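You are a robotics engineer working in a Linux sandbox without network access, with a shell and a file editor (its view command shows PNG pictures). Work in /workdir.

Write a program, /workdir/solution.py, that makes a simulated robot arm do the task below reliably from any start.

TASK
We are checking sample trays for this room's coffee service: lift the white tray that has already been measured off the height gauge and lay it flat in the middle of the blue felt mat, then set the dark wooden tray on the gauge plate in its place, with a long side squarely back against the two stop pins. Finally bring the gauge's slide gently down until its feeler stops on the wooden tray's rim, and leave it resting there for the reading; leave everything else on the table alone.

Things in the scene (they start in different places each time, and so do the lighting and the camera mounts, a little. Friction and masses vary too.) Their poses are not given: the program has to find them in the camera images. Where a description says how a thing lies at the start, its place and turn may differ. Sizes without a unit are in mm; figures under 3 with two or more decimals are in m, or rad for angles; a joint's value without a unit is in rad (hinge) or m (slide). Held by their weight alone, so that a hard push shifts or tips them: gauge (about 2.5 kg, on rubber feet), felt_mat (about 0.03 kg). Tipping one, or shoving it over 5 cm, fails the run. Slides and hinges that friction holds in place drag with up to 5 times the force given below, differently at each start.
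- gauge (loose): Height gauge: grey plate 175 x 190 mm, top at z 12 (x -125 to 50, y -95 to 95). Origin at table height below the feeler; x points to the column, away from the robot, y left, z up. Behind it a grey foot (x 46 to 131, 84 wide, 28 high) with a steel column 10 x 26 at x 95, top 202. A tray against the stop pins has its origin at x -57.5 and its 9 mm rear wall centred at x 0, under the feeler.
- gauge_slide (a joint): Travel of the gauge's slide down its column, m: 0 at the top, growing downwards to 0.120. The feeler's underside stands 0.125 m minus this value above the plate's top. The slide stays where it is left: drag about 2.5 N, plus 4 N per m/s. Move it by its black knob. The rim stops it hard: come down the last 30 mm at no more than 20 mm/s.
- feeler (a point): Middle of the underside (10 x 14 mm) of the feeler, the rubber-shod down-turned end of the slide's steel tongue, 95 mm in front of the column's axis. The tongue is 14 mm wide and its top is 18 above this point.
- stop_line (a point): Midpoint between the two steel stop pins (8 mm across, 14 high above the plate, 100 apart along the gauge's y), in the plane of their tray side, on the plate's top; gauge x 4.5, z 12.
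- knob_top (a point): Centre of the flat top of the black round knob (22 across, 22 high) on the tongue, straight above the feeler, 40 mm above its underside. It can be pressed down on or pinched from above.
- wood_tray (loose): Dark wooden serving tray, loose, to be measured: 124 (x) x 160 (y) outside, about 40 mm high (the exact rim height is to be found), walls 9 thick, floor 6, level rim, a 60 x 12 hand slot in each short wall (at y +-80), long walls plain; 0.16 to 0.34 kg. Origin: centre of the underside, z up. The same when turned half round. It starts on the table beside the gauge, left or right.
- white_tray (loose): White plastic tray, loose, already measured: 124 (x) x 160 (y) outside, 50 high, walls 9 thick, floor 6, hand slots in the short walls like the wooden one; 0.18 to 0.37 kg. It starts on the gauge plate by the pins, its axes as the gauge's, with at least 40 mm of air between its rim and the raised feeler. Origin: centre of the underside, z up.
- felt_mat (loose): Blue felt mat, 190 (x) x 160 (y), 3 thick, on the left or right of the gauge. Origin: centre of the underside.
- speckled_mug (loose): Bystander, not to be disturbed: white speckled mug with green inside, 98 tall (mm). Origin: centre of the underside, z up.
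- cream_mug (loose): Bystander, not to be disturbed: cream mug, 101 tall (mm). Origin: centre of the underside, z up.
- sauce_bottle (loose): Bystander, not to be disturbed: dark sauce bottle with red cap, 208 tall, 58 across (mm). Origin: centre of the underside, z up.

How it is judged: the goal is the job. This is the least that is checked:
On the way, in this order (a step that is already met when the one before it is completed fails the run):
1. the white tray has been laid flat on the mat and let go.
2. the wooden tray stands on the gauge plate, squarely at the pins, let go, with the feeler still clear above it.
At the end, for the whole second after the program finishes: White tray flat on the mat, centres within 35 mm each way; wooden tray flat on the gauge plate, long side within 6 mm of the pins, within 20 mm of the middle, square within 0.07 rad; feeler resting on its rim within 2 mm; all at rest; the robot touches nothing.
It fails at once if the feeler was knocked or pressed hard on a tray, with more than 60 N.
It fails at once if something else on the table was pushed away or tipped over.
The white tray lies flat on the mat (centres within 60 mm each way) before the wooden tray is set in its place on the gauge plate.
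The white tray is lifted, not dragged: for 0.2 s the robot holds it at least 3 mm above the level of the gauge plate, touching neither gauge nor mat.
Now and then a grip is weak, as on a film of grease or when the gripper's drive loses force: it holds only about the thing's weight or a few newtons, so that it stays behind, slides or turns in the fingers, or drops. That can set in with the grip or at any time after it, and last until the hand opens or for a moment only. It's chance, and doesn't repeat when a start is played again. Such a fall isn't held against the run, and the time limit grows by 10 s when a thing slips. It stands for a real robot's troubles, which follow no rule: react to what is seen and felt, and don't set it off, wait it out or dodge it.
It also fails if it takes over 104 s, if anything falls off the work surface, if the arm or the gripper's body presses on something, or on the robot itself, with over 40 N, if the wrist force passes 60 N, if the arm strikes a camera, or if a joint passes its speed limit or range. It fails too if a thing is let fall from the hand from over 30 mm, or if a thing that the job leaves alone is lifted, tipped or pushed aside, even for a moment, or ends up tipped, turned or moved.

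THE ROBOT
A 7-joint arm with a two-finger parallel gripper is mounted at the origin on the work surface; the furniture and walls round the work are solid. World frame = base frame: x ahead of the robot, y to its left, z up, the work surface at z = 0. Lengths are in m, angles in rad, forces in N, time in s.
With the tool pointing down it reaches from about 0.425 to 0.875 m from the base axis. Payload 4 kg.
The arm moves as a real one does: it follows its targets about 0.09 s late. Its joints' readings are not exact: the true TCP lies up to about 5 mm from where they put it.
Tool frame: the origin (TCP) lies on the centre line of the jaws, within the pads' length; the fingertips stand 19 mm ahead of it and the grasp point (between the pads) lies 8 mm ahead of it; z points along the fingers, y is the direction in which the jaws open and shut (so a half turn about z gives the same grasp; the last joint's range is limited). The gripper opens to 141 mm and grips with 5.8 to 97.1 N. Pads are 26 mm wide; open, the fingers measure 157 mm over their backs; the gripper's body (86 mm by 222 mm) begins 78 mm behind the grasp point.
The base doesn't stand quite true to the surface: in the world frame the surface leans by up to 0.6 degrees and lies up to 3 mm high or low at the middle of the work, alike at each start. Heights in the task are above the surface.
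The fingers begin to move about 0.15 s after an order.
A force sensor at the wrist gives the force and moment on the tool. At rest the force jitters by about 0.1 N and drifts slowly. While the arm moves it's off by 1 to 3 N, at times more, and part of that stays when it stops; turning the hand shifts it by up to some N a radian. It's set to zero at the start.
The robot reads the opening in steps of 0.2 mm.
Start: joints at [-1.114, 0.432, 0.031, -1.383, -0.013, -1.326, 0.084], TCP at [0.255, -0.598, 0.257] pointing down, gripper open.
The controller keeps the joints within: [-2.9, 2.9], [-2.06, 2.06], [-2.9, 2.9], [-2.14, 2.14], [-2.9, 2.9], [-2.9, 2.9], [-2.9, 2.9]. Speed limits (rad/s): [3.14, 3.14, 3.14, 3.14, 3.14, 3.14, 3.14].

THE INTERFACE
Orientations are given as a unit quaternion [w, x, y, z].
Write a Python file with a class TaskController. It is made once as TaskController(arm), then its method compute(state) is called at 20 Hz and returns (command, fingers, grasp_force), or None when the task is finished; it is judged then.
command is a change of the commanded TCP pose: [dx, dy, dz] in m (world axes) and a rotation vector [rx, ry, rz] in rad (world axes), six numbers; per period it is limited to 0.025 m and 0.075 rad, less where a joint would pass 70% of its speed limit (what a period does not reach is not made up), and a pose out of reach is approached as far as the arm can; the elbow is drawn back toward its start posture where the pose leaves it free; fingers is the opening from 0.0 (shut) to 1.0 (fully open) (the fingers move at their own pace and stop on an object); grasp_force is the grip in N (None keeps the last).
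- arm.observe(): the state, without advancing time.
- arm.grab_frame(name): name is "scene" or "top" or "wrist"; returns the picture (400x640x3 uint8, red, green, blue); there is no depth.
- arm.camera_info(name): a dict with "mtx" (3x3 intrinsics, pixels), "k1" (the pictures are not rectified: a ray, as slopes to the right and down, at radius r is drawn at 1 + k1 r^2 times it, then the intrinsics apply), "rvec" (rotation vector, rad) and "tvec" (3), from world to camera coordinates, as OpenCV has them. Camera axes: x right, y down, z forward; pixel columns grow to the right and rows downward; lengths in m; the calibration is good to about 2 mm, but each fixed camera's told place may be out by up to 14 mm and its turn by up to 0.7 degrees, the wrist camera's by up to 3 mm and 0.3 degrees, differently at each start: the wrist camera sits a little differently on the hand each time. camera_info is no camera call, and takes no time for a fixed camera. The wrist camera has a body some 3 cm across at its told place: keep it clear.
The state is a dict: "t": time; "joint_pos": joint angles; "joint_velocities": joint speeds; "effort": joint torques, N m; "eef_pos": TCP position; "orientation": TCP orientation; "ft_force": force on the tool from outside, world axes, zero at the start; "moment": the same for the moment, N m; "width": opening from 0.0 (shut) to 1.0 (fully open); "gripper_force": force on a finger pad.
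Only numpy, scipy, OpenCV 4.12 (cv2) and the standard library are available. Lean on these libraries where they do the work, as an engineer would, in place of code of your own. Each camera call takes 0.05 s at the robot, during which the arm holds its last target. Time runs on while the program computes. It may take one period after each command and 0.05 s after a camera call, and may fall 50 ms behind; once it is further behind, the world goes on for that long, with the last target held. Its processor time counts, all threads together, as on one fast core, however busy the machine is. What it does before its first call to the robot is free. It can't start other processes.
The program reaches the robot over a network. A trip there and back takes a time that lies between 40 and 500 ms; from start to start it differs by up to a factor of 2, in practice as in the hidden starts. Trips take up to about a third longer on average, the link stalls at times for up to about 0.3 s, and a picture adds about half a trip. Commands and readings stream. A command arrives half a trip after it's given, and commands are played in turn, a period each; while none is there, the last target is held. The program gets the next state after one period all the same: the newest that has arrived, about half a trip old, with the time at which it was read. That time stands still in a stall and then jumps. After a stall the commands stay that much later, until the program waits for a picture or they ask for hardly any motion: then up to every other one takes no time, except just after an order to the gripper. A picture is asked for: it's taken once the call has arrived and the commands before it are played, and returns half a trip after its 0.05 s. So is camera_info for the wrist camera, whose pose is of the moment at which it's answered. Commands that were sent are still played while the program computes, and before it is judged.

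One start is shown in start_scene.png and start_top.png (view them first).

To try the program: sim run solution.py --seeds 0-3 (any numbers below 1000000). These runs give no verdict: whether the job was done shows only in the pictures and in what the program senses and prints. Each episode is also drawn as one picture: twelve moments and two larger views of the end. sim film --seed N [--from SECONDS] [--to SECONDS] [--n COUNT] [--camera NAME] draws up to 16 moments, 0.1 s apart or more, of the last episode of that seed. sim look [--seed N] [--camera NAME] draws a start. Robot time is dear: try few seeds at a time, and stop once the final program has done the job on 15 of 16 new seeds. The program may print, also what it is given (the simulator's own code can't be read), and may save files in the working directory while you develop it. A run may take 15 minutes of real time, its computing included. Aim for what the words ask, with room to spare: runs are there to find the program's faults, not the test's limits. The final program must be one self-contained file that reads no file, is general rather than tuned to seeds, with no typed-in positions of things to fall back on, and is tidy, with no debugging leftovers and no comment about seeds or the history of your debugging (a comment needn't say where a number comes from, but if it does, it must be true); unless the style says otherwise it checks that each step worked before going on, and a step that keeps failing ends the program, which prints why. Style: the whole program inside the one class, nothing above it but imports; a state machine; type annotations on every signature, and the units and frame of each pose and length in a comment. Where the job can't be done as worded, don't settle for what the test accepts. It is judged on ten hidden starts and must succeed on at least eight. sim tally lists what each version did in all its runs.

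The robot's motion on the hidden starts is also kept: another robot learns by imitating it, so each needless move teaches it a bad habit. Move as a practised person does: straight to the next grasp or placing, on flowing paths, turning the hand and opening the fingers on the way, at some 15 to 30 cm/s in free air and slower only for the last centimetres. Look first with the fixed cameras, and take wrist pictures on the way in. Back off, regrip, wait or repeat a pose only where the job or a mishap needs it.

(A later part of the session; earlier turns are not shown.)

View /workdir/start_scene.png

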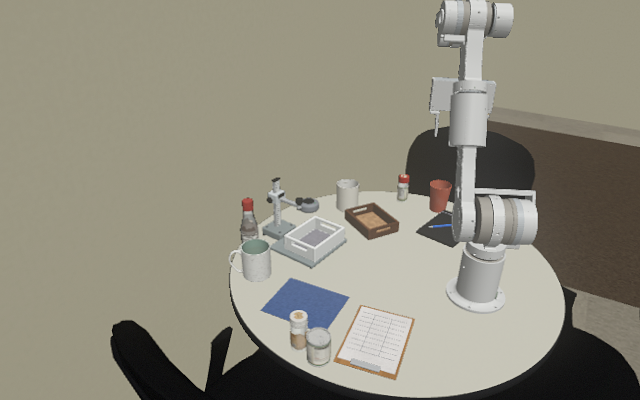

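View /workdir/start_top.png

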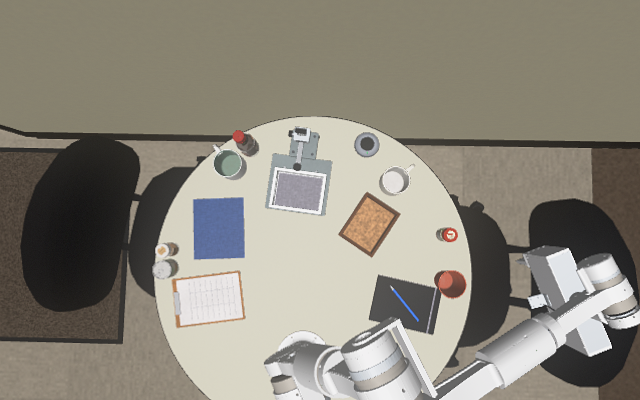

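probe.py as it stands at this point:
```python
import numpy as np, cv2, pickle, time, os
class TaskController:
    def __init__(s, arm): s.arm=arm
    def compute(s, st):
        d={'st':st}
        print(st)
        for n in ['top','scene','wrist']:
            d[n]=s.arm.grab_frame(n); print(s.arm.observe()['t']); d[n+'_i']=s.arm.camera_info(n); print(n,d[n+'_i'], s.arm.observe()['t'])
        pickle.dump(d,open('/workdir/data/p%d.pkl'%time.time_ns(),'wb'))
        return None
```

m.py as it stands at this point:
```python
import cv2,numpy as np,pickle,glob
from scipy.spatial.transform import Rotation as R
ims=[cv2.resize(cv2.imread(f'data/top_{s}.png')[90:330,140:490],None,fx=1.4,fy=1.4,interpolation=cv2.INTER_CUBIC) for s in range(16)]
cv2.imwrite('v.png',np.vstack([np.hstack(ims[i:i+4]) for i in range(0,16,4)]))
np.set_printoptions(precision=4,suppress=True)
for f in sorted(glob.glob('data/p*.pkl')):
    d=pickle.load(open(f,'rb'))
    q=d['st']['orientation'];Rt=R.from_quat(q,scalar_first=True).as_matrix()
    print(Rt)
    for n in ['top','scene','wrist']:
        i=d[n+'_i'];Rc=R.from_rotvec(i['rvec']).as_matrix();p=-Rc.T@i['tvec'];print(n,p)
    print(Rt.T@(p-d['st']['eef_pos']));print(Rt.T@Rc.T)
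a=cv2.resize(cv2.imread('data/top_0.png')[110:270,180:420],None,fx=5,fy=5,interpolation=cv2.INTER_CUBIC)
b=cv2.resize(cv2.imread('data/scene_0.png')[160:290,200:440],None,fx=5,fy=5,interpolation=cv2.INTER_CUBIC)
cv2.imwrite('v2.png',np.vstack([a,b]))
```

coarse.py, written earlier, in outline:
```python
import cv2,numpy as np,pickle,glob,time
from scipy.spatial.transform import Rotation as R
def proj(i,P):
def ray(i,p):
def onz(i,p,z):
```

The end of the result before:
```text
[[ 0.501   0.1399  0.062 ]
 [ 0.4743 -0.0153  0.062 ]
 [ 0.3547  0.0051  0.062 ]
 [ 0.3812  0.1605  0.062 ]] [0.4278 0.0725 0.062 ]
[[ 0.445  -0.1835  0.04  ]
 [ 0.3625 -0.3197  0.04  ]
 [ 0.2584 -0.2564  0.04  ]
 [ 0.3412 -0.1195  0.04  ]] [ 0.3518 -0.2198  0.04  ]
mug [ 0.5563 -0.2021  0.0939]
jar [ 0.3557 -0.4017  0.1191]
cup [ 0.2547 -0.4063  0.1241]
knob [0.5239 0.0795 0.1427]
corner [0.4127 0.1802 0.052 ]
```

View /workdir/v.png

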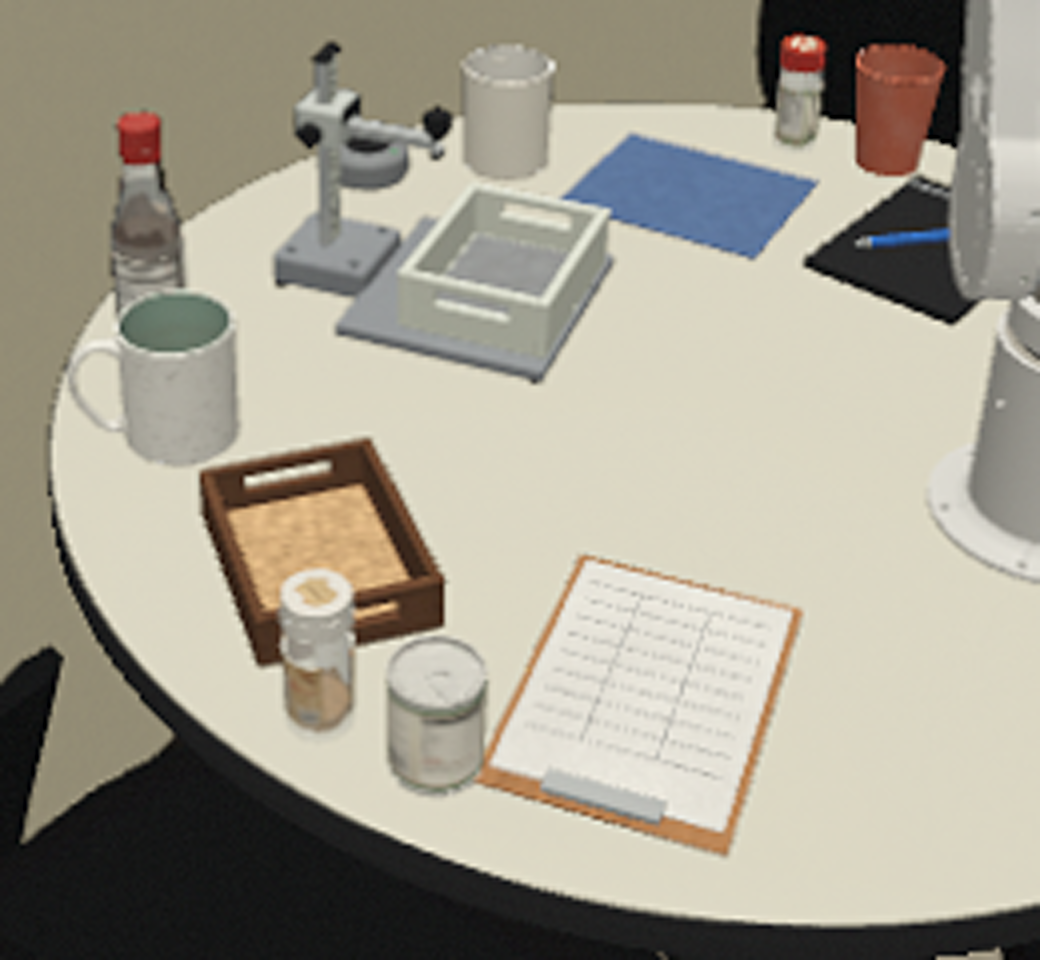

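```bash
cd /workdir; sed -i "s/pkl'))\[0\]/pkl'))[1]/" coarse.py; python3 coarse.py
```

```text
[[ 0.542   0.149   0.062 ]
 [ 0.5175 -0.0081  0.062 ]
 [ 0.3966  0.0105  0.062 ]
 [ 0.4208  0.1675  0.062 ]] [0.4692 0.0797 0.062 ]
[[ 0.4912 -0.1782  0.04  ]
 [ 0.4103 -0.3166  0.04  ]
 [ 0.3046 -0.2541  0.04  ]
 [ 0.3856 -0.1152  0.04  ]] [ 0.398 -0.216  0.04 ]
mug [ 0.5511 -0.2248  0.0934]
jar [ 0.347  -0.4334  0.0983]
cup [ 0.2434 -0.4395  0.0972]
knob [0.5189 0.0609 0.1512]
corner [0.4108 0.1629 0.0564]
```

```bash
cd /workdir; cat > probe.py <<'E'
import numpy as np, cv2, pickle
from scipy.spatial.transform import Rotation as R
def down(y): return R.from_euler('z',y)*R.from_euler('x',np.pi)
class TaskController:
    def __init__(s, arm): s.arm=arm; s.g=s.run(); s.log=[]; s.pics=[]; s.f=1.
    def compute(s, st):
        s.st=st
        c=next(s.g,None)
        s.log.append((st,s.p.copy(),s.r.as_quat()))
        if c is None:
            pickle.dump((s.log,s.pics),open('/workdir/data/probe.pk','wb')); return None
        return c,s.f,40.
    def mv(s,p,r,T):
        p0=s.p;r0=s.r;n=int(T*20);w=(r*r0.inv()).as_rotvec();a0=0
        for k in range(1,n+1):
            u=k/n;a=u*u*(3-2*u);s.p=p0+a*(np.array(p)-p0);s.r=R.from_rotvec(w*a)*r0
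            yield np.r_[(a-a0)*(np.array(p)-p0),(a-a0)*w];a0=a
    def pic(s):
        im=s.arm.grab_frame('wrist');st=s.arm.observe();i=s.arm.camera_info('wrist');s.pics.append((im,i,st));print(st['t'],st['eef_pos']-s.p,s.arm.observe()['eef_pos']-s.p)
    def run(s):
        s.p=s.st['eef_pos'].copy();s.r=R.from_quat(s.st['orientation'],scalar_first=True)
        s.f=.35
        yield from s.mv([.45,-.29,.2],down(-.55),1.8); s.pic()
        yield from s.mv([.438,-.147,.11],down(-.55),1.2); s.pic()
        yield from s.mv([.445,0,.14],down(-.15),1.2); s.pic()
        s.f=0
        yield from s.mv([.51,0.065,.22],down(-.15),1.2); s.pic()
        yield from s.mv([.42,0.2,.2],down(-.15),1.2)
        yield from s.mv([.38,0.27,.1],down(-.1),1); s.pic()
        yield from s.mv([.38,0.27,.035],down(-.1),1)
        for k in range(8): yield np.zeros(6)
        f0=s.st['ft_force'][2]
        for k in range(100):
            if s.st['ft_force'][2]-f0>6: break
            s.p=s.p-[0,0,.00025]; yield np.r_[0,0,-.00025,0,0,0]
        for k in range(10): yield np.zeros(6)
        yield from s.mv([.38,0.27,.06],down(-.1),.6)
E
sim run probe.py --seeds 0
cat > m.py <<'E'
import pickle,numpy as np,cv2
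np.set_printoptions(precision=4,suppress=True,linewidth=200)
log,pics=pickle.load(open('data/probe.pk','rb'))
ims=[p[0][...,::-1] for p in pics];ims.append(ims[0]*0)
cv2.imwrite('v.png',cv2.resize(np.vstack([np.hstack(ims[i:i+2]) for i in (0,2,4)]),None,fx=1.4,fy=1.4,interpolation=cv2.INTER_CUBIC))
for k,(st,p,q) in enumerate(log):
    if k%7==0 or len(log)-40<k<len(log)-8: print(k,round(st['t'],2),p,st['eef_pos'],st['ft_force'].round(1),st['moment'].round(2),round(st['width'],3))
E
python3 m.py
```

View /workdir/v.png

```text
seed 0: ran (17.21 s)
  peaks (forces smoothed over 0.04 s; joint_speed as a share of its limit): {'wrist_N': 18.07, 'joint_speed': 0.13}
  printed:
    2.0417 [0.0005654  0.00169705 0.00238646] [-0.00174493 -0.00156647  0.00135684]
    3.7667 [-0.00055526  0.00185045  0.00113359] [-0.00123345 -0.0009126   0.00055213]
    5.4833 [-0.00032285  0.00198669 -0.00014877] [-5.18639510e-04  1.27329988e-04  6.34319490e-05]
    7.2083 [-0.0003579   0.0021765   0.00010213] [-4.01652652e-04 -1.99102383e-04  6.58337278e-05]
    9.9333 [-0.00106609  0.00178515  0.00037057] [-0.00072782  0.0011881   0.00032684]
seed 0 drawn, picture: /workdir/pics/film_3_0.png
1 run
0 0.0 [ 0.2563 -0.5979  0.2571] [ 0.2559 -0.5986  0.2573] [0. 0. 0.] [-0. -0. -0.] 1.0
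7 0.26 [ 0.2804 -0.5597  0.25  ] [ 0.2567 -0.598   0.2585] [-0.6 -1.1  0.4] [-0.14  0.05 -0.  ] 0.999
14 0.61 [ 0.3289 -0.4825  0.2357] [ 0.283  -0.5542  0.2501] [-1.  -0.3  0.3] [-0.04  0.03 -0.01] 0.682
21 0.96 [ 0.3848 -0.3937  0.2192] [ 0.3335 -0.475   0.2358] [-1.5 -0.5 -0.1] [-0.    0.03 -0.  ] 0.361
28 1.31 [ 0.4308 -0.3205  0.2057] [ 0.3894 -0.3863  0.2196] [-2.1  0.6 -0.4] [ 0.02  0.02 -0.  ] 0.35
35 1.66 [ 0.45 -0.29  0.2 ] [ 0.436  -0.3125  0.2065] [-0.9  0.4  0.2] [0.05 0.02 0.01] 0.35
42 2.53 [ 0.4475 -0.2606  0.1815] [ 0.447  -0.2919  0.1999] [-2.1 -1.   0.6] [-0.07  0.04  0.02] 0.35
49 2.88 [ 0.4425 -0.2008  0.1439] [ 0.4466 -0.2549  0.1771] [-1.3 -1.1  0.4] [-0.05  0.03  0.01] 0.35
56 3.23 [ 0.4385 -0.1531  0.1139] [ 0.443  -0.1917  0.1397] [-1.  -0.4 -0.6] [0.01 0.01 0.  ] 0.35
63 4.11 [ 0.4385 -0.1361  0.1122] [ 0.4365 -0.1486  0.1103] [-1.6 -0.1  0. ] [-0.01  0.05  0.02] 0.35
70 4.46 [ 0.4411 -0.0827  0.1231] [ 0.4381 -0.1347  0.1114] [-1.  -0.3 -0.6] [-0.02  0.02  0.  ] 0.35
77 4.81 [ 0.4439 -0.023   0.1353] [ 0.4417 -0.0753  0.124 ] [-2.1 -1.2 -0.2] [-0.03  0.06  0.01] 0.35
84 5.16 [0.4453 0.0003 0.1404] [ 0.4424 -0.0148  0.135 ] [-3.  -0.6 -0.8] [0.04 0.05 0.02] 0.35
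91 6.03 [0.4619 0.0169 0.1607] [ 0.4438 -0.0011  0.1422] [-3.8 -0.7  0.3] [-0.05  0.22  0.02] 0.345
98 6.38 [0.4894 0.0444 0.1947] [0.4642 0.0204 0.1652] [-1.6 -0.8 -0.5] [-0.02  0.04  0.01] 0.029
105 6.72 [0.5087 0.0637 0.2184] [0.4912 0.051  0.1979] [-1.7 -0.6  0.3] [0.   0.05 0.01] 0.003
112 7.6 [0.4999 0.0801 0.2178] [0.5096 0.063  0.2202] [-2.1 -0.7 -0.2] [-0.03  0.05 -0.  ] 0.003
119 7.95 [0.465  0.1325 0.21  ] [0.4985 0.0814 0.2169] [-2.1 -0.7  0.2] [-0.03  0.04  0.02] 0.003
126 8.3 [0.4301 0.1849 0.2022] [0.462  0.1373 0.2094] [-1.7 -1.  -0. ] [-0.03  0.05  0.01] 0.003
133 8.65 [0.4189 0.202  0.1972] [0.4264 0.1925 0.202 ] [-2.8 -0.8 -0.6] [0.07 0.11 0.02] 0.003
140 9.0 [0.403  0.2298 0.1575] [0.4184 0.2036 0.1971] [-2.2 -1.2  1.5] [-0.05  0.06  0.02] 0.003
147 9.35 [0.3842 0.2627 0.1104] [0.4003 0.233  0.1539] [-1.8 -0.7 -0.1] [-0.01  0.05  0.  ] 0.003
154 10.22 [0.38   0.27   0.0961] [0.3793 0.2712 0.1003] [-2.4 -0.9  0.2] [-0.02  0.07  0.01] 0.003
161 10.57 [0.38   0.27   0.0675] [0.3804 0.2701 0.0947] [-2.2 -1.1  0.6] [-0.02  0.05  0.03] 0.003
168 10.92 [0.38   0.27   0.0389] [0.3796 0.2707 0.0646] [-1.8 -0.9 -0.2] [-0.02  0.07  0.03] 0.003
175 11.27 [0.38  0.27  0.035] [0.3793 0.2708 0.0379] [-2.6 -0.7 -0.3] [-0.02  0.08  0.02] 0.003
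182 11.62 [0.38   0.27   0.0343] [0.3785 0.27   0.0347] [-2.5 -0.7 -0.1] [-0.01  0.06  0.02] 0.003
189 11.97 [0.38   0.27   0.0325] [0.379  0.2704 0.034 ] [-2.1 -0.5 -0.1] [-0.02  0.05  0.01] 0.003
196 12.32 [0.38   0.27   0.0307] [0.3794 0.2708 0.0325] [-2.2 -0.6 -0.2] [-0.    0.06  0.02] 0.003
203 12.67 [0.38  0.27  0.029] [0.3795 0.2709 0.0308] [-2.5 -0.8  0. ] [-0.02  0.05  0.02] 0.003
210 13.02 [0.38   0.27   0.0272] [0.3795 0.2709 0.029 ] [-1.9 -0.7  0.1] [-0.01  0.06  0.02] 0.003
217 13.37 [0.38   0.27   0.0255] [0.3795 0.2709 0.0273] [-2.4 -0.7  0.1] [-0.02  0.06  0.02] 0.003
224 13.72 [0.38   0.27   0.0237] [0.3795 0.2709 0.0255] [-2.5 -0.7  0. ] [-0.03  0.06  0.03] 0.003
226 13.82 [0.38   0.27   0.0232] [0.3795 0.2709 0.0251] [-2.1 -0.9  0.1] [-0.02  0.08  0.01] 0.003
227 13.87 [0.38  0.27  0.023] [0.3795 0.2709 0.0248] [-2.4 -0.7  0.3] [-0.02  0.07  0.02] 0.003
228 13.92 [0.38   0.27   0.0227] [0.3795 0.2709 0.0246] [-2.6 -0.7  0.1] [-0.01  0.07  0.01] 0.003
229 13.97 [0.38   0.27   0.0225] [0.3795 0.2709 0.0243] [-2.6 -0.8  0.3] [-0.    0.07  0.03] 0.003
230 14.02 [0.38   0.27   0.0222] [0.3795 0.2709 0.0241] [-2.4 -0.6  0.3] [-0.02  0.07  0.02] 0.003
231 14.07 [0.38  0.27  0.022] [0.3795 0.2709 0.0238] [-2.4 -0.5  0.2] [-0.01  0.06  0.02] 0.003
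232 14.12 [0.38   0.27   0.0217] [0.3795 0.2709 0.0235] [-2.2 -0.9  0.3] [-0.02  0.06  0.01] 0.003
233 14.17 [0.38   0.27   0.0215] [0.3795 0.2709 0.0233] [-2.4 -0.4  0.3] [-0.    0.07  0.02] 0.003
234 14.22 [0.38   0.27   0.0212] [0.3795 0.2709 0.0231] [-2.4 -0.7  0.2] [-0.01  0.07  0.02] 0.003
235 14.27 [0.38  0.27  0.021] [0.3795 0.2709 0.0228] [-2.7 -0.9  0.2] [-0.02  0.06  0.02] 0.003
236 14.32 [0.38   0.27   0.0207] [0.3795 0.2709 0.0226] [-2.6 -0.5  0.3] [-0.01  0.07  0.02] 0.003
237 14.37 [0.38   0.27   0.0205] [0.3795 0.2708 0.0223] [-2.6 -0.6  0.2] [-0.01  0.06  0.02] 0.003
238 14.42 [0.38   0.27   0.0202] [0.3795 0.2709 0.022 ] [-2.3 -0.4  0.3] [-0.02  0.06  0.02] 0.003
239 14.47 [0.38 0.27 0.02] [0.3795 0.2709 0.0218] [-2.3 -0.8  0.2] [-0.03  0.06  0.02] 0.003
240 14.52 [0.38   0.27   0.0197] [0.3795 0.2709 0.0216] [-3.  -0.8  2.6] [-0.07  0.19  0.02] 0.003
241 14.56 [0.38   0.27   0.0195] [0.3795 0.2709 0.0216] [-3.2 -1.3  4.7] [-0.12  0.28  0.01] 0.003
242 14.62 [0.38   0.27   0.0195] [0.3795 0.2709 0.0215] [-3.9 -1.5  7.8] [-0.2   0.46  0.02] 0.003
243 14.67 [0.38   0.27   0.0195] [0.3796 0.2709 0.0215] [-4.5 -1.8 10.1] [-0.24  0.6   0.02] 0.003
244 14.72 [0.38   0.27   0.0195] [0.3795 0.2709 0.0215] [-5.  -1.9 12.2] [-0.28  0.73  0.01] 0.003
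245 14.77 [0.38   0.27   0.0195] [0.3795 0.2709 0.0214] [-5.4 -1.9 14.1] [-0.32  0.83  0.03] 0.003
246 14.82 [0.38   0.27   0.0195] [0.3796 0.2709 0.0214] [-6.1 -2.2 16.1] [-0.36  0.97  0.03] 0.003
247 14.87 [0.38   0.27   0.0195] [0.3796 0.2709 0.0214] [-6.6 -2.2 17.6] [-0.41  1.06  0.02] 0.003
248 14.91 [0.38   0.27   0.0195] [0.3796 0.2709 0.0214] [-6.6 -2.3 17.7] [-0.41  1.08  0.03] 0.003
249 14.97 [0.38   0.27   0.0195] [0.3796 0.2709 0.0214] [-6.6 -2.5 17.6] [-0.42  1.07  0.02] 0.003
250 15.02 [0.38   0.27   0.0195] [0.3796 0.2709 0.0214] [-6.7 -2.4 17.4] [-0.41  1.07  0.02] 0.003
251 15.07 [0.38   0.27   0.0195] [0.3796 0.271  0.0214] [-6.6 -2.3 17.3] [-0.41  1.07  0.02] 0.003
252 15.12 [0.38   0.27   0.0203] [0.3796 0.2709 0.0214] [-6.5 -2.5 17.3] [-0.42  1.08  0.02] 0.003
253 15.17 [0.38   0.27   0.0225] [0.3796 0.2709 0.0214] [-6.7 -2.4 17.5] [-0.43  1.08  0.01] 0.003
254 15.22 [0.38   0.27   0.0258] [0.3796 0.2709 0.0214] [-6.5 -2.4 17.4] [-0.44  1.08  0.02] 0.003
255 15.27 [0.38 0.27 0.03] [0.3795 0.2709 0.0213] [-6.5 -2.6 17.6] [-0.44  1.1   0.03] 0.003
256 15.32 [0.38   0.27   0.0347] [0.3796 0.2709 0.0214] [-6.5 -2.6 17.7] [-0.45  1.1   0.02] 0.003
259 15.46 [0.38   0.27   0.0495] [0.3801 0.2712 0.0216] [-2.8 -1.1  4.4] [-0.15  0.27  0.02] 0.003
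```

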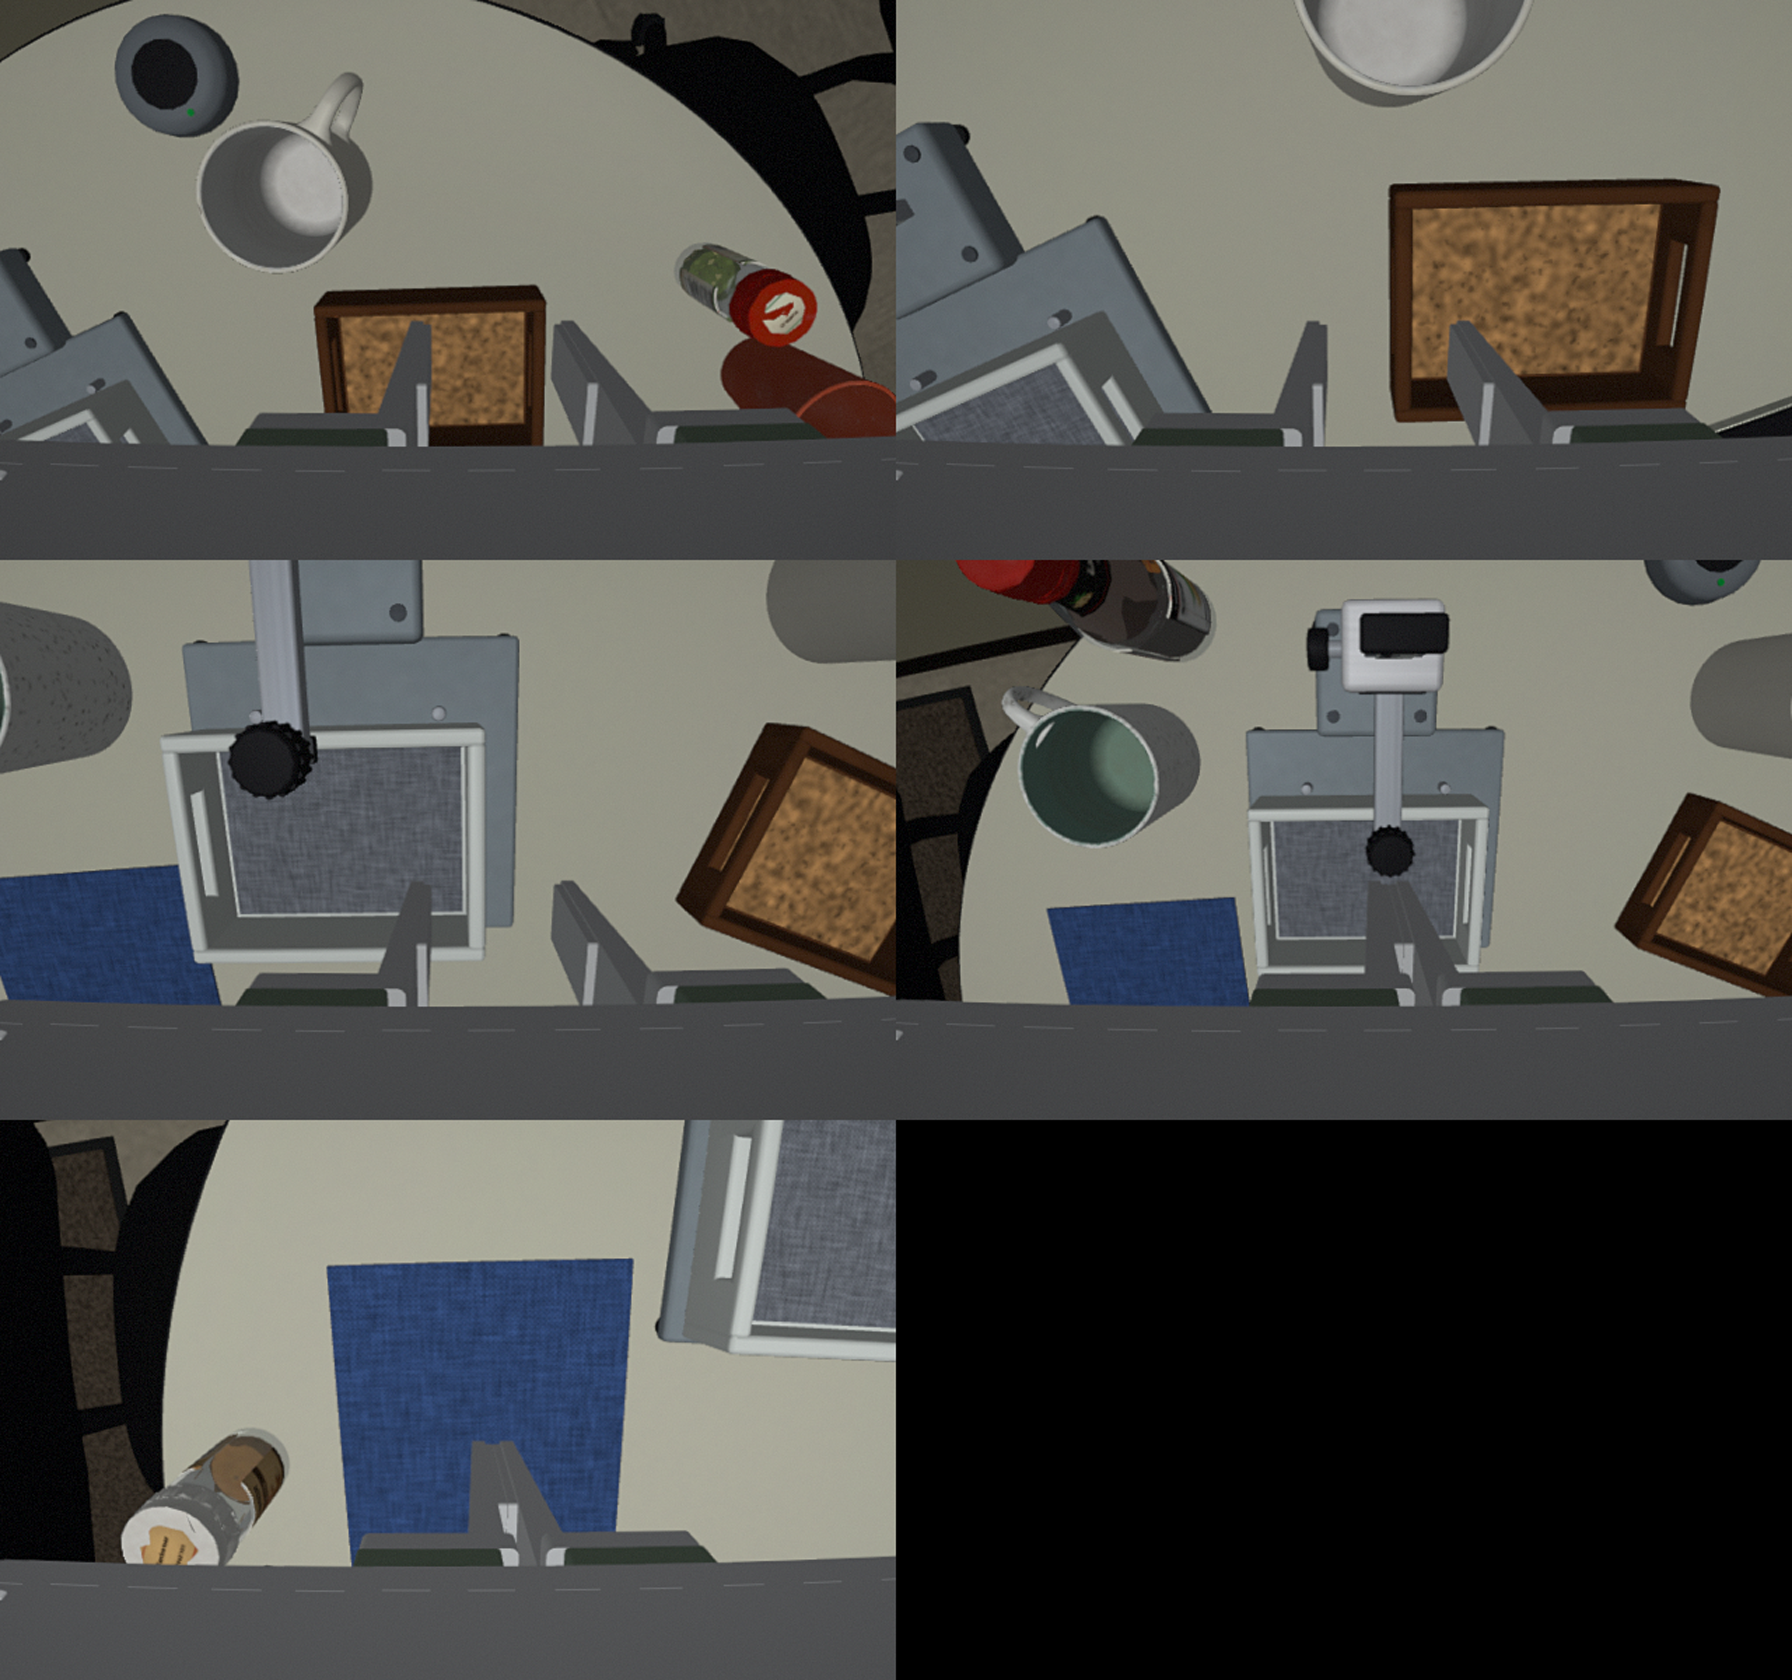

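```bash
cd /workdir; cat > kin.py <<'E'
import pickle,numpy as np,itertools,cv2
from scipy.spatial.transform import Rotation as R
np.set_printoptions(precision=4,suppress=True,linewidth=200)
log,pics=pickle.load(open('data/probe.pk','rb'))
Q=np.array([l[0]['joint_pos'] for l in log]);P=np.array([l[0]['eef_pos'] for l in log]);O=R.from_quat([l[0]['orientation'] for l in log],scalar_first=True)
best=[]
for sg in itertools.product([1,-1],repeat=7):
    r=R.identity(len(Q));Z=[]
    for j in range(7):
        r=r*R.from_euler('zy'[j%2],sg[j]*Q[:,j]);Z.append(r.as_matrix())
    e=r.inv()*O;best.append(((e*e[0].inv()).magnitude().max(),sg,e[0].as_rotvec(),Z))
best.sort(key=lambda b:b[0]);print([b[:3] for b in best[:3]])
for b in best[:2]:
    Z=b[3];A=np.stack([Z[j][:,:,2] for j in (0,1,3,5)],-1).reshape(-1,4);x=np.linalg.lstsq(A,P.ravel())[0];print(x,abs(A@x-P.ravel()).max())
print(np.c_[Q,P][::20])
a=pics[1][0][110:320,330:620,::-1];b=pics[2][0][40:300,100:390,::-1]
cv2.imwrite('v.png',cv2.resize(np.clip(np.vstack([a*2.,b*1.5]),0,255).astype('u1'),None,fx=3.5,fy=3.5,interpolation=cv2.INTER_CUBIC))
E
python3 kin.py
```

View /workdir/v.png

View /workdir/pics/film_3_0.png

```text
[(np.float64(7.565595939322077e-16), (1, 1, 1, -1, 1, -1, 1), array([ 0.    , -0.    ,  3.1416])), (np.float64(0.02003005140280128), (1, -1, 1, 1, 1, 1, 1), array([-0.0068,  0.0055,  3.1416])), (np.float64(0.1193379940233607), (1, 1, 1, -1, -1, -1, 1), array([-0.0034, -0.04  ,  3.1349]))]
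[2.4019 0.5161 0.455  2.4987] 0.052298779912988425
[ 6.5754 -0.8189 -0.2912  5.8445] 0.20255392107425474
[[-1.1173  0.4325  0.0343 -1.3834 -0.0132 -1.3236  0.0854  0.2559 -0.5986  0.2573]
 [-0.9552  0.3161  0.0721 -1.596  -0.0245 -1.2288  0.0677  0.3255 -0.4875  0.2381]
 [-0.6184  0.2406  0.156  -1.7895 -0.0455 -1.1168  0.111   0.4463 -0.2935  0.2006]
 [-0.3618  0.2176  0.1362 -2.0308 -0.0366 -0.8992  0.3322  0.4412 -0.1589  0.1215]
 [-0.1262  0.1642  0.1474 -2.0768 -0.0305 -0.9035  0.3161  0.4435 -0.0456  0.1296]
 [ 0.0411  0.159   0.1376 -1.962  -0.0264 -1.0245  0.3374  0.4714  0.0287  0.1738]
 [ 0.1746  0.1762  0.1143 -1.8331 -0.0243 -1.1379  0.4521  0.494   0.0881  0.216 ]
 [ 0.4356  0.121   0.1336 -1.947  -0.0191 -1.0738  0.7259  0.4184  0.2036  0.1971]
 [ 0.6325  0.2514  0.1037 -2.0575 -0.0364 -0.8374  0.8569  0.3803  0.27    0.0972]
 [ 0.7064  0.3633  0.0195 -2.0954 -0.0104 -0.687   0.8312  0.3789  0.2703  0.0349]
 [ 0.7379  0.3765 -0.0187 -2.0885  0.0115 -0.6794  0.8103  0.3795  0.2709  0.0316]
 [ 0.7603  0.3906 -0.0459 -2.086   0.0288 -0.6684  0.7939  0.3795  0.2709  0.0265]
 [ 0.7755  0.4032 -0.0646 -2.0848  0.042  -0.6576  0.7815  0.3795  0.2709  0.0216]
 [ 0.7865  0.4043 -0.0783 -2.08    0.0501 -0.6621  0.7738  0.38    0.271   0.0229]]
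```

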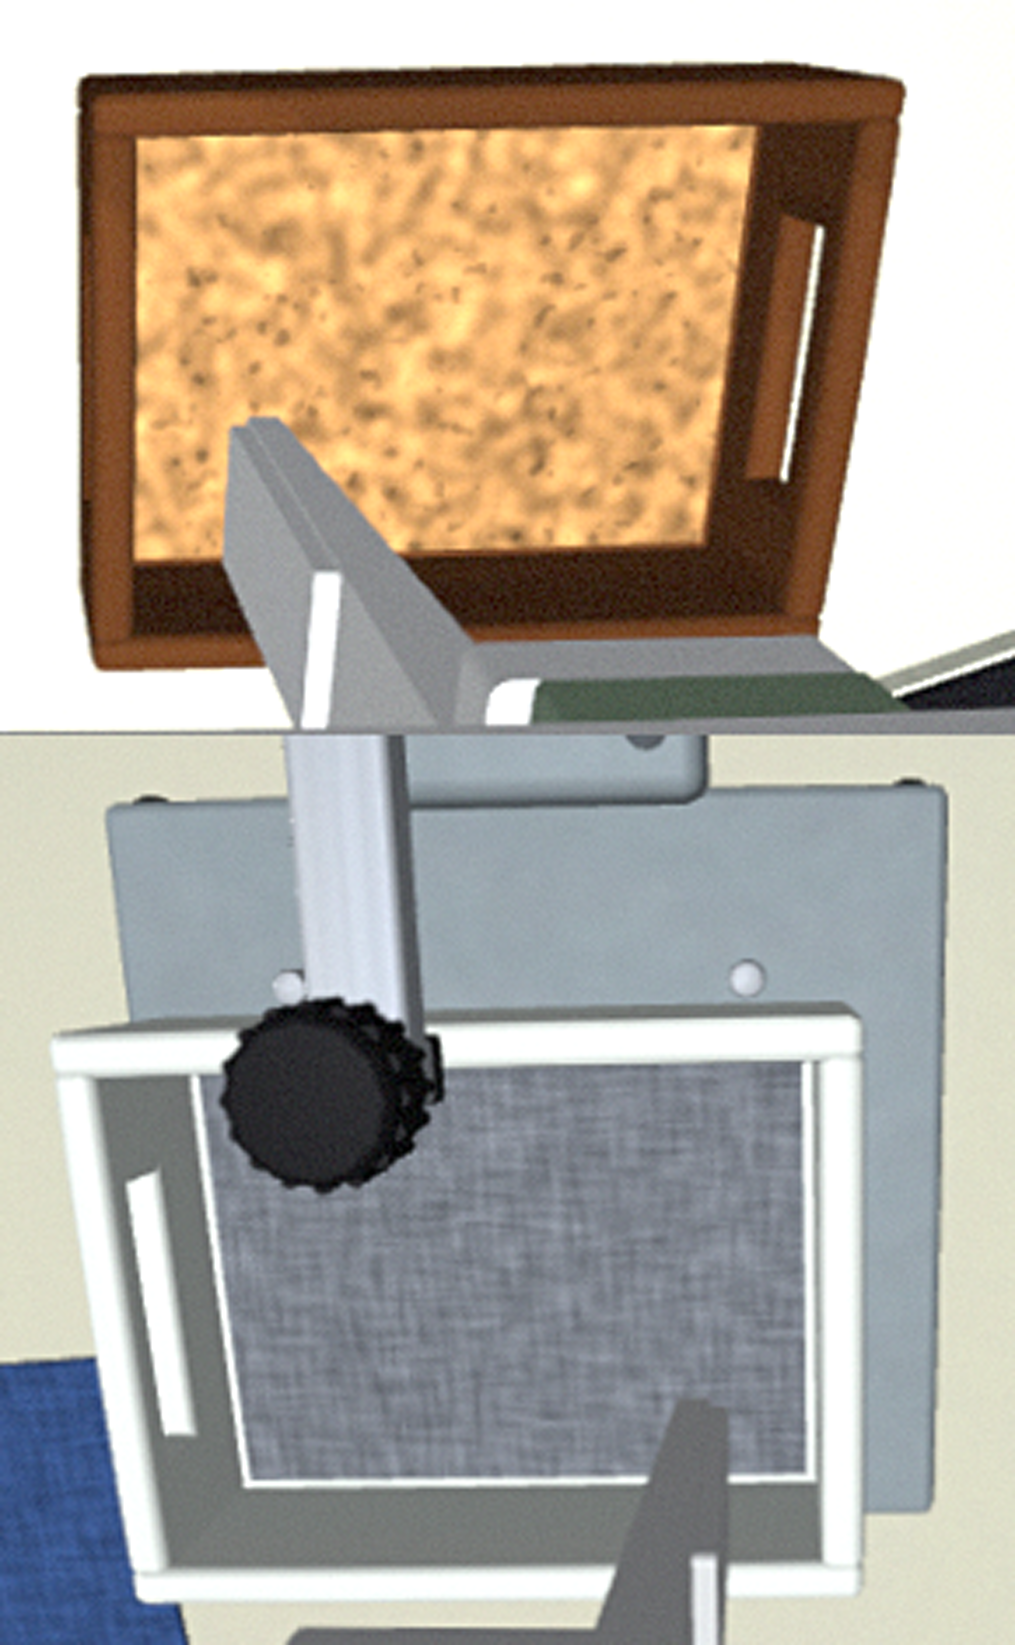

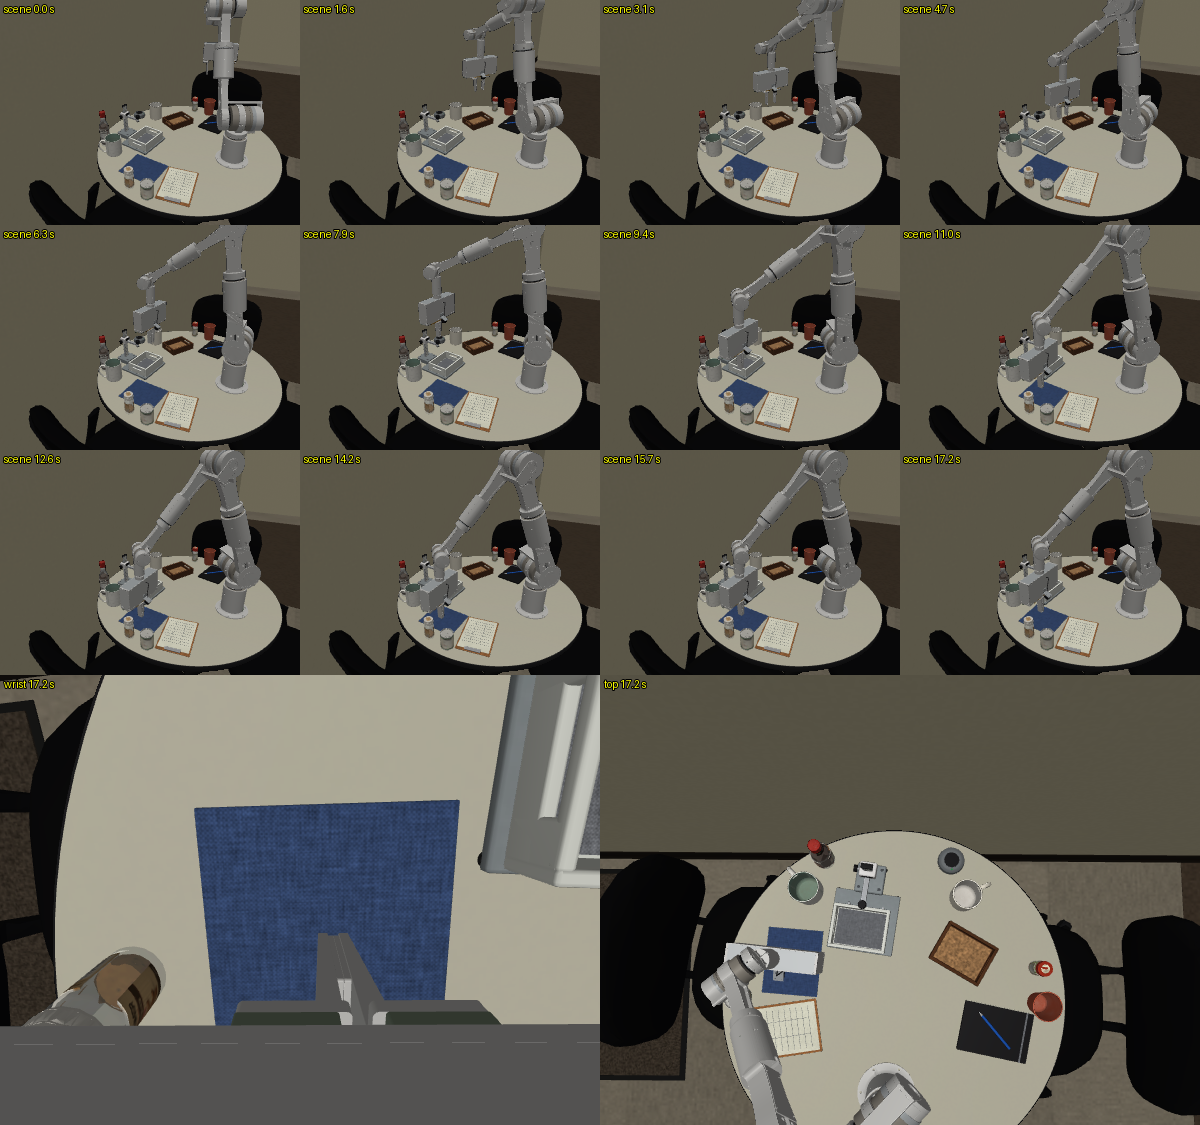

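```bash
cd /workdir; cat >> kin.py <<'E'
Z=best[0][3]
cols=[(0,2),(0,0),(0,1),(1,0),(2,2),(2,0),(2,1),(3,0),(4,2),(4,0),(4,1),(5,0),(6,2)]
A=np.stack([Z[j][:,:,k] for j,k in cols],-1).reshape(-1,len(cols));x=np.linalg.lstsq(A,P.ravel())[0];print(dict(zip(cols,x.round(4))),abs(A@x-P.ravel()).max())
sg=best[0][1]
def fk(q):
    r=R.identity();Z=[]
    for j in range(7): r=r*R.from_euler('zy'[j%2],sg[j]*q[j]);Z.append(r.as_matrix())
    return sum(Z[j][:,k]*v for (j,k),v in zip(cols,x))
for q2 in np.arange(-.2,.45,.05):
    print(round(q2,2),fk([0,q2,0,-2.14,0,-(np.pi-q2-2.14),0]))
from coarse import *
im,i,st=pics[2]
print(i['mtx'])
Rt=R.from_quat(st['orientation'],scalar_first=True).as_matrix()
Rc=np.array([[-0.0004,-0.9647,-0.2632],[1,-0.0003,-0.0003],[0.0002,-0.2632,0.9647]]);c=np.array([0.0833,-0.0175,-0.178])
t=dict(i,rvec=R.from_matrix(Rc.T).as_rotvec(),tvec=-Rc.T@c)
w=st['width']*.141/2
v=cv2.resize(cv2.convertScaleAbs(pics[1][0][...,::-1],alpha=1.6),None,fx=4,fy=4,interpolation=cv2.INTER_CUBIC)
for z in (.019,-.02,-.07):
  for X in (-.013,.013):
    for y in (w,w+.008,-w,-w-.008):
        p=(proj(t,np.array([X,y,z]))+.5)*4;cv2.circle(v,tuple(p.astype(int)),3,(0,0,255) if X>0 else (255,0,0),-1)
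print(proj(t,np.array([[.043,0,-.07],[0.01,0,-.07]])))
cv2.imwrite('v.png',v[800:1400,600:2500])
E
python3 kin.py | tail -20
```

View /workdir/v.png

```text
 [ 0.7865  0.4043 -0.0783 -2.08    0.0501 -0.6621  0.7738  0.38    0.271   0.0229]]
{(0, 2): np.float64(0.2428), (0, 0): np.float64(0.0), (0, 1): np.float64(0.0725), (1, 0): np.float64(-0.0), (2, 2): np.float64(0.5132), (2, 0): np.float64(0.0), (2, 1): np.float64(-0.0677), (3, 0): np.float64(0.0), (4, 2): np.float64(0.4439), (4, 0): np.float64(-0.0), (4, 1): np.float64(-0.0526), (5, 0): np.float64(0.0), (6, 2): np.float64(0.3428)} 8.326672684688674e-16
-0.2 [ 0.3121 -0.0479  0.2428]
-0.15 [ 0.3288 -0.0479  0.2267]
-0.1 [ 0.3447 -0.0479  0.2099]
-0.05 [ 0.3598 -0.0479  0.1923]
-0.0 [ 0.3739 -0.0479  0.1739]
0.05 [ 0.3872 -0.0479  0.1549]
0.1 [ 0.3994 -0.0479  0.1352]
0.15 [ 0.4107 -0.0479  0.115 ]
0.2 [ 0.4209 -0.0479  0.0942]
0.25 [ 0.4301 -0.0479  0.0729]
0.3 [ 0.4382 -0.0479  0.0512]
0.35 [ 0.4452 -0.0479  0.0291]
0.4 [ 0.4511 -0.0479  0.0067]
[[373.5331   0.     318.9324]
 [  0.     373.5331 196.3048]
 [  0.       0.       1.    ]]
[[375.8915 230.2296]
 [371.5723 323.1213]]
```

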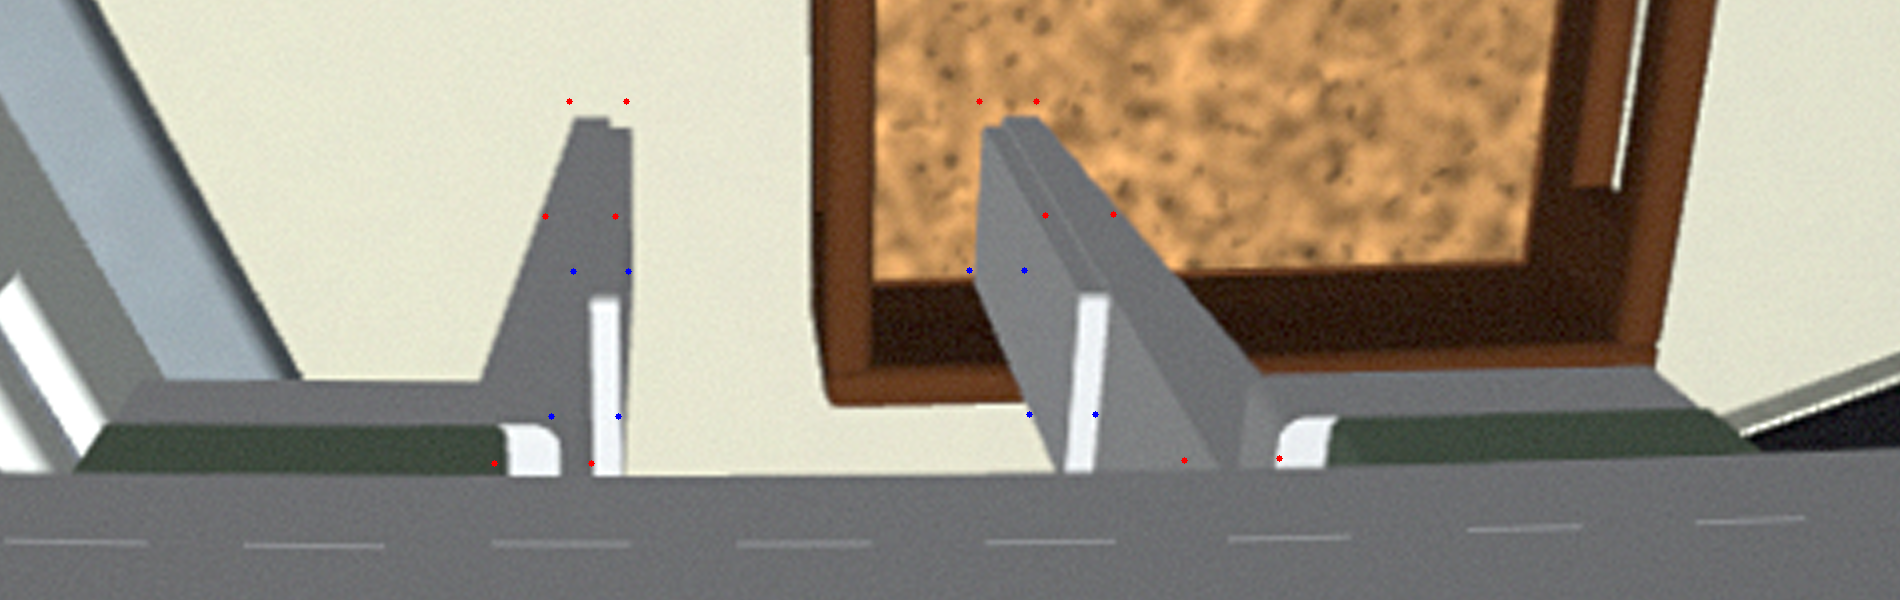

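```bash
cd /workdir; cat > m.py <<'E'
from coarse import *
import itertools
d=pickle.load(open(sorted(glob.glob('data/p*.pkl'))[1],'rb'))
Rt=R.from_quat(d['st']['orientation'],scalar_first=True).as_matrix();p0=d['st']['eef_pos']
out=[]
for n in ('top','scene'):
    v=cv2.resize(d[n][...,::-1],None,fx=6,fy=6,interpolation=cv2.INTER_CUBIC)
    C=np.array(list(itertools.product((-.043,.043),(-.111,.111),(-.07,-.2))))
    px=(proj(d[n+'_i'],C@Rt.T+p0)+.5)*6
    for a in range(8):
        for b in (1,2,4):
            cv2.line(v,tuple(px[a].astype(int)),tuple(px[a^b].astype(int)),(0,0,255),1)
    c=px.mean(0).astype(int);x=min(c[0]-450,3840-900);out.append(v[c[1]-450:c[1]+450,x:x+900])
cv2.imwrite('v.png',np.hstack(out))
E
python3 m.py; sim film --seed 0 --from 3.5 --to 14 --n 4 --camera top
```

View /workdir/v.png

```text
picture: /workdir/pics/part_0_0.png
```

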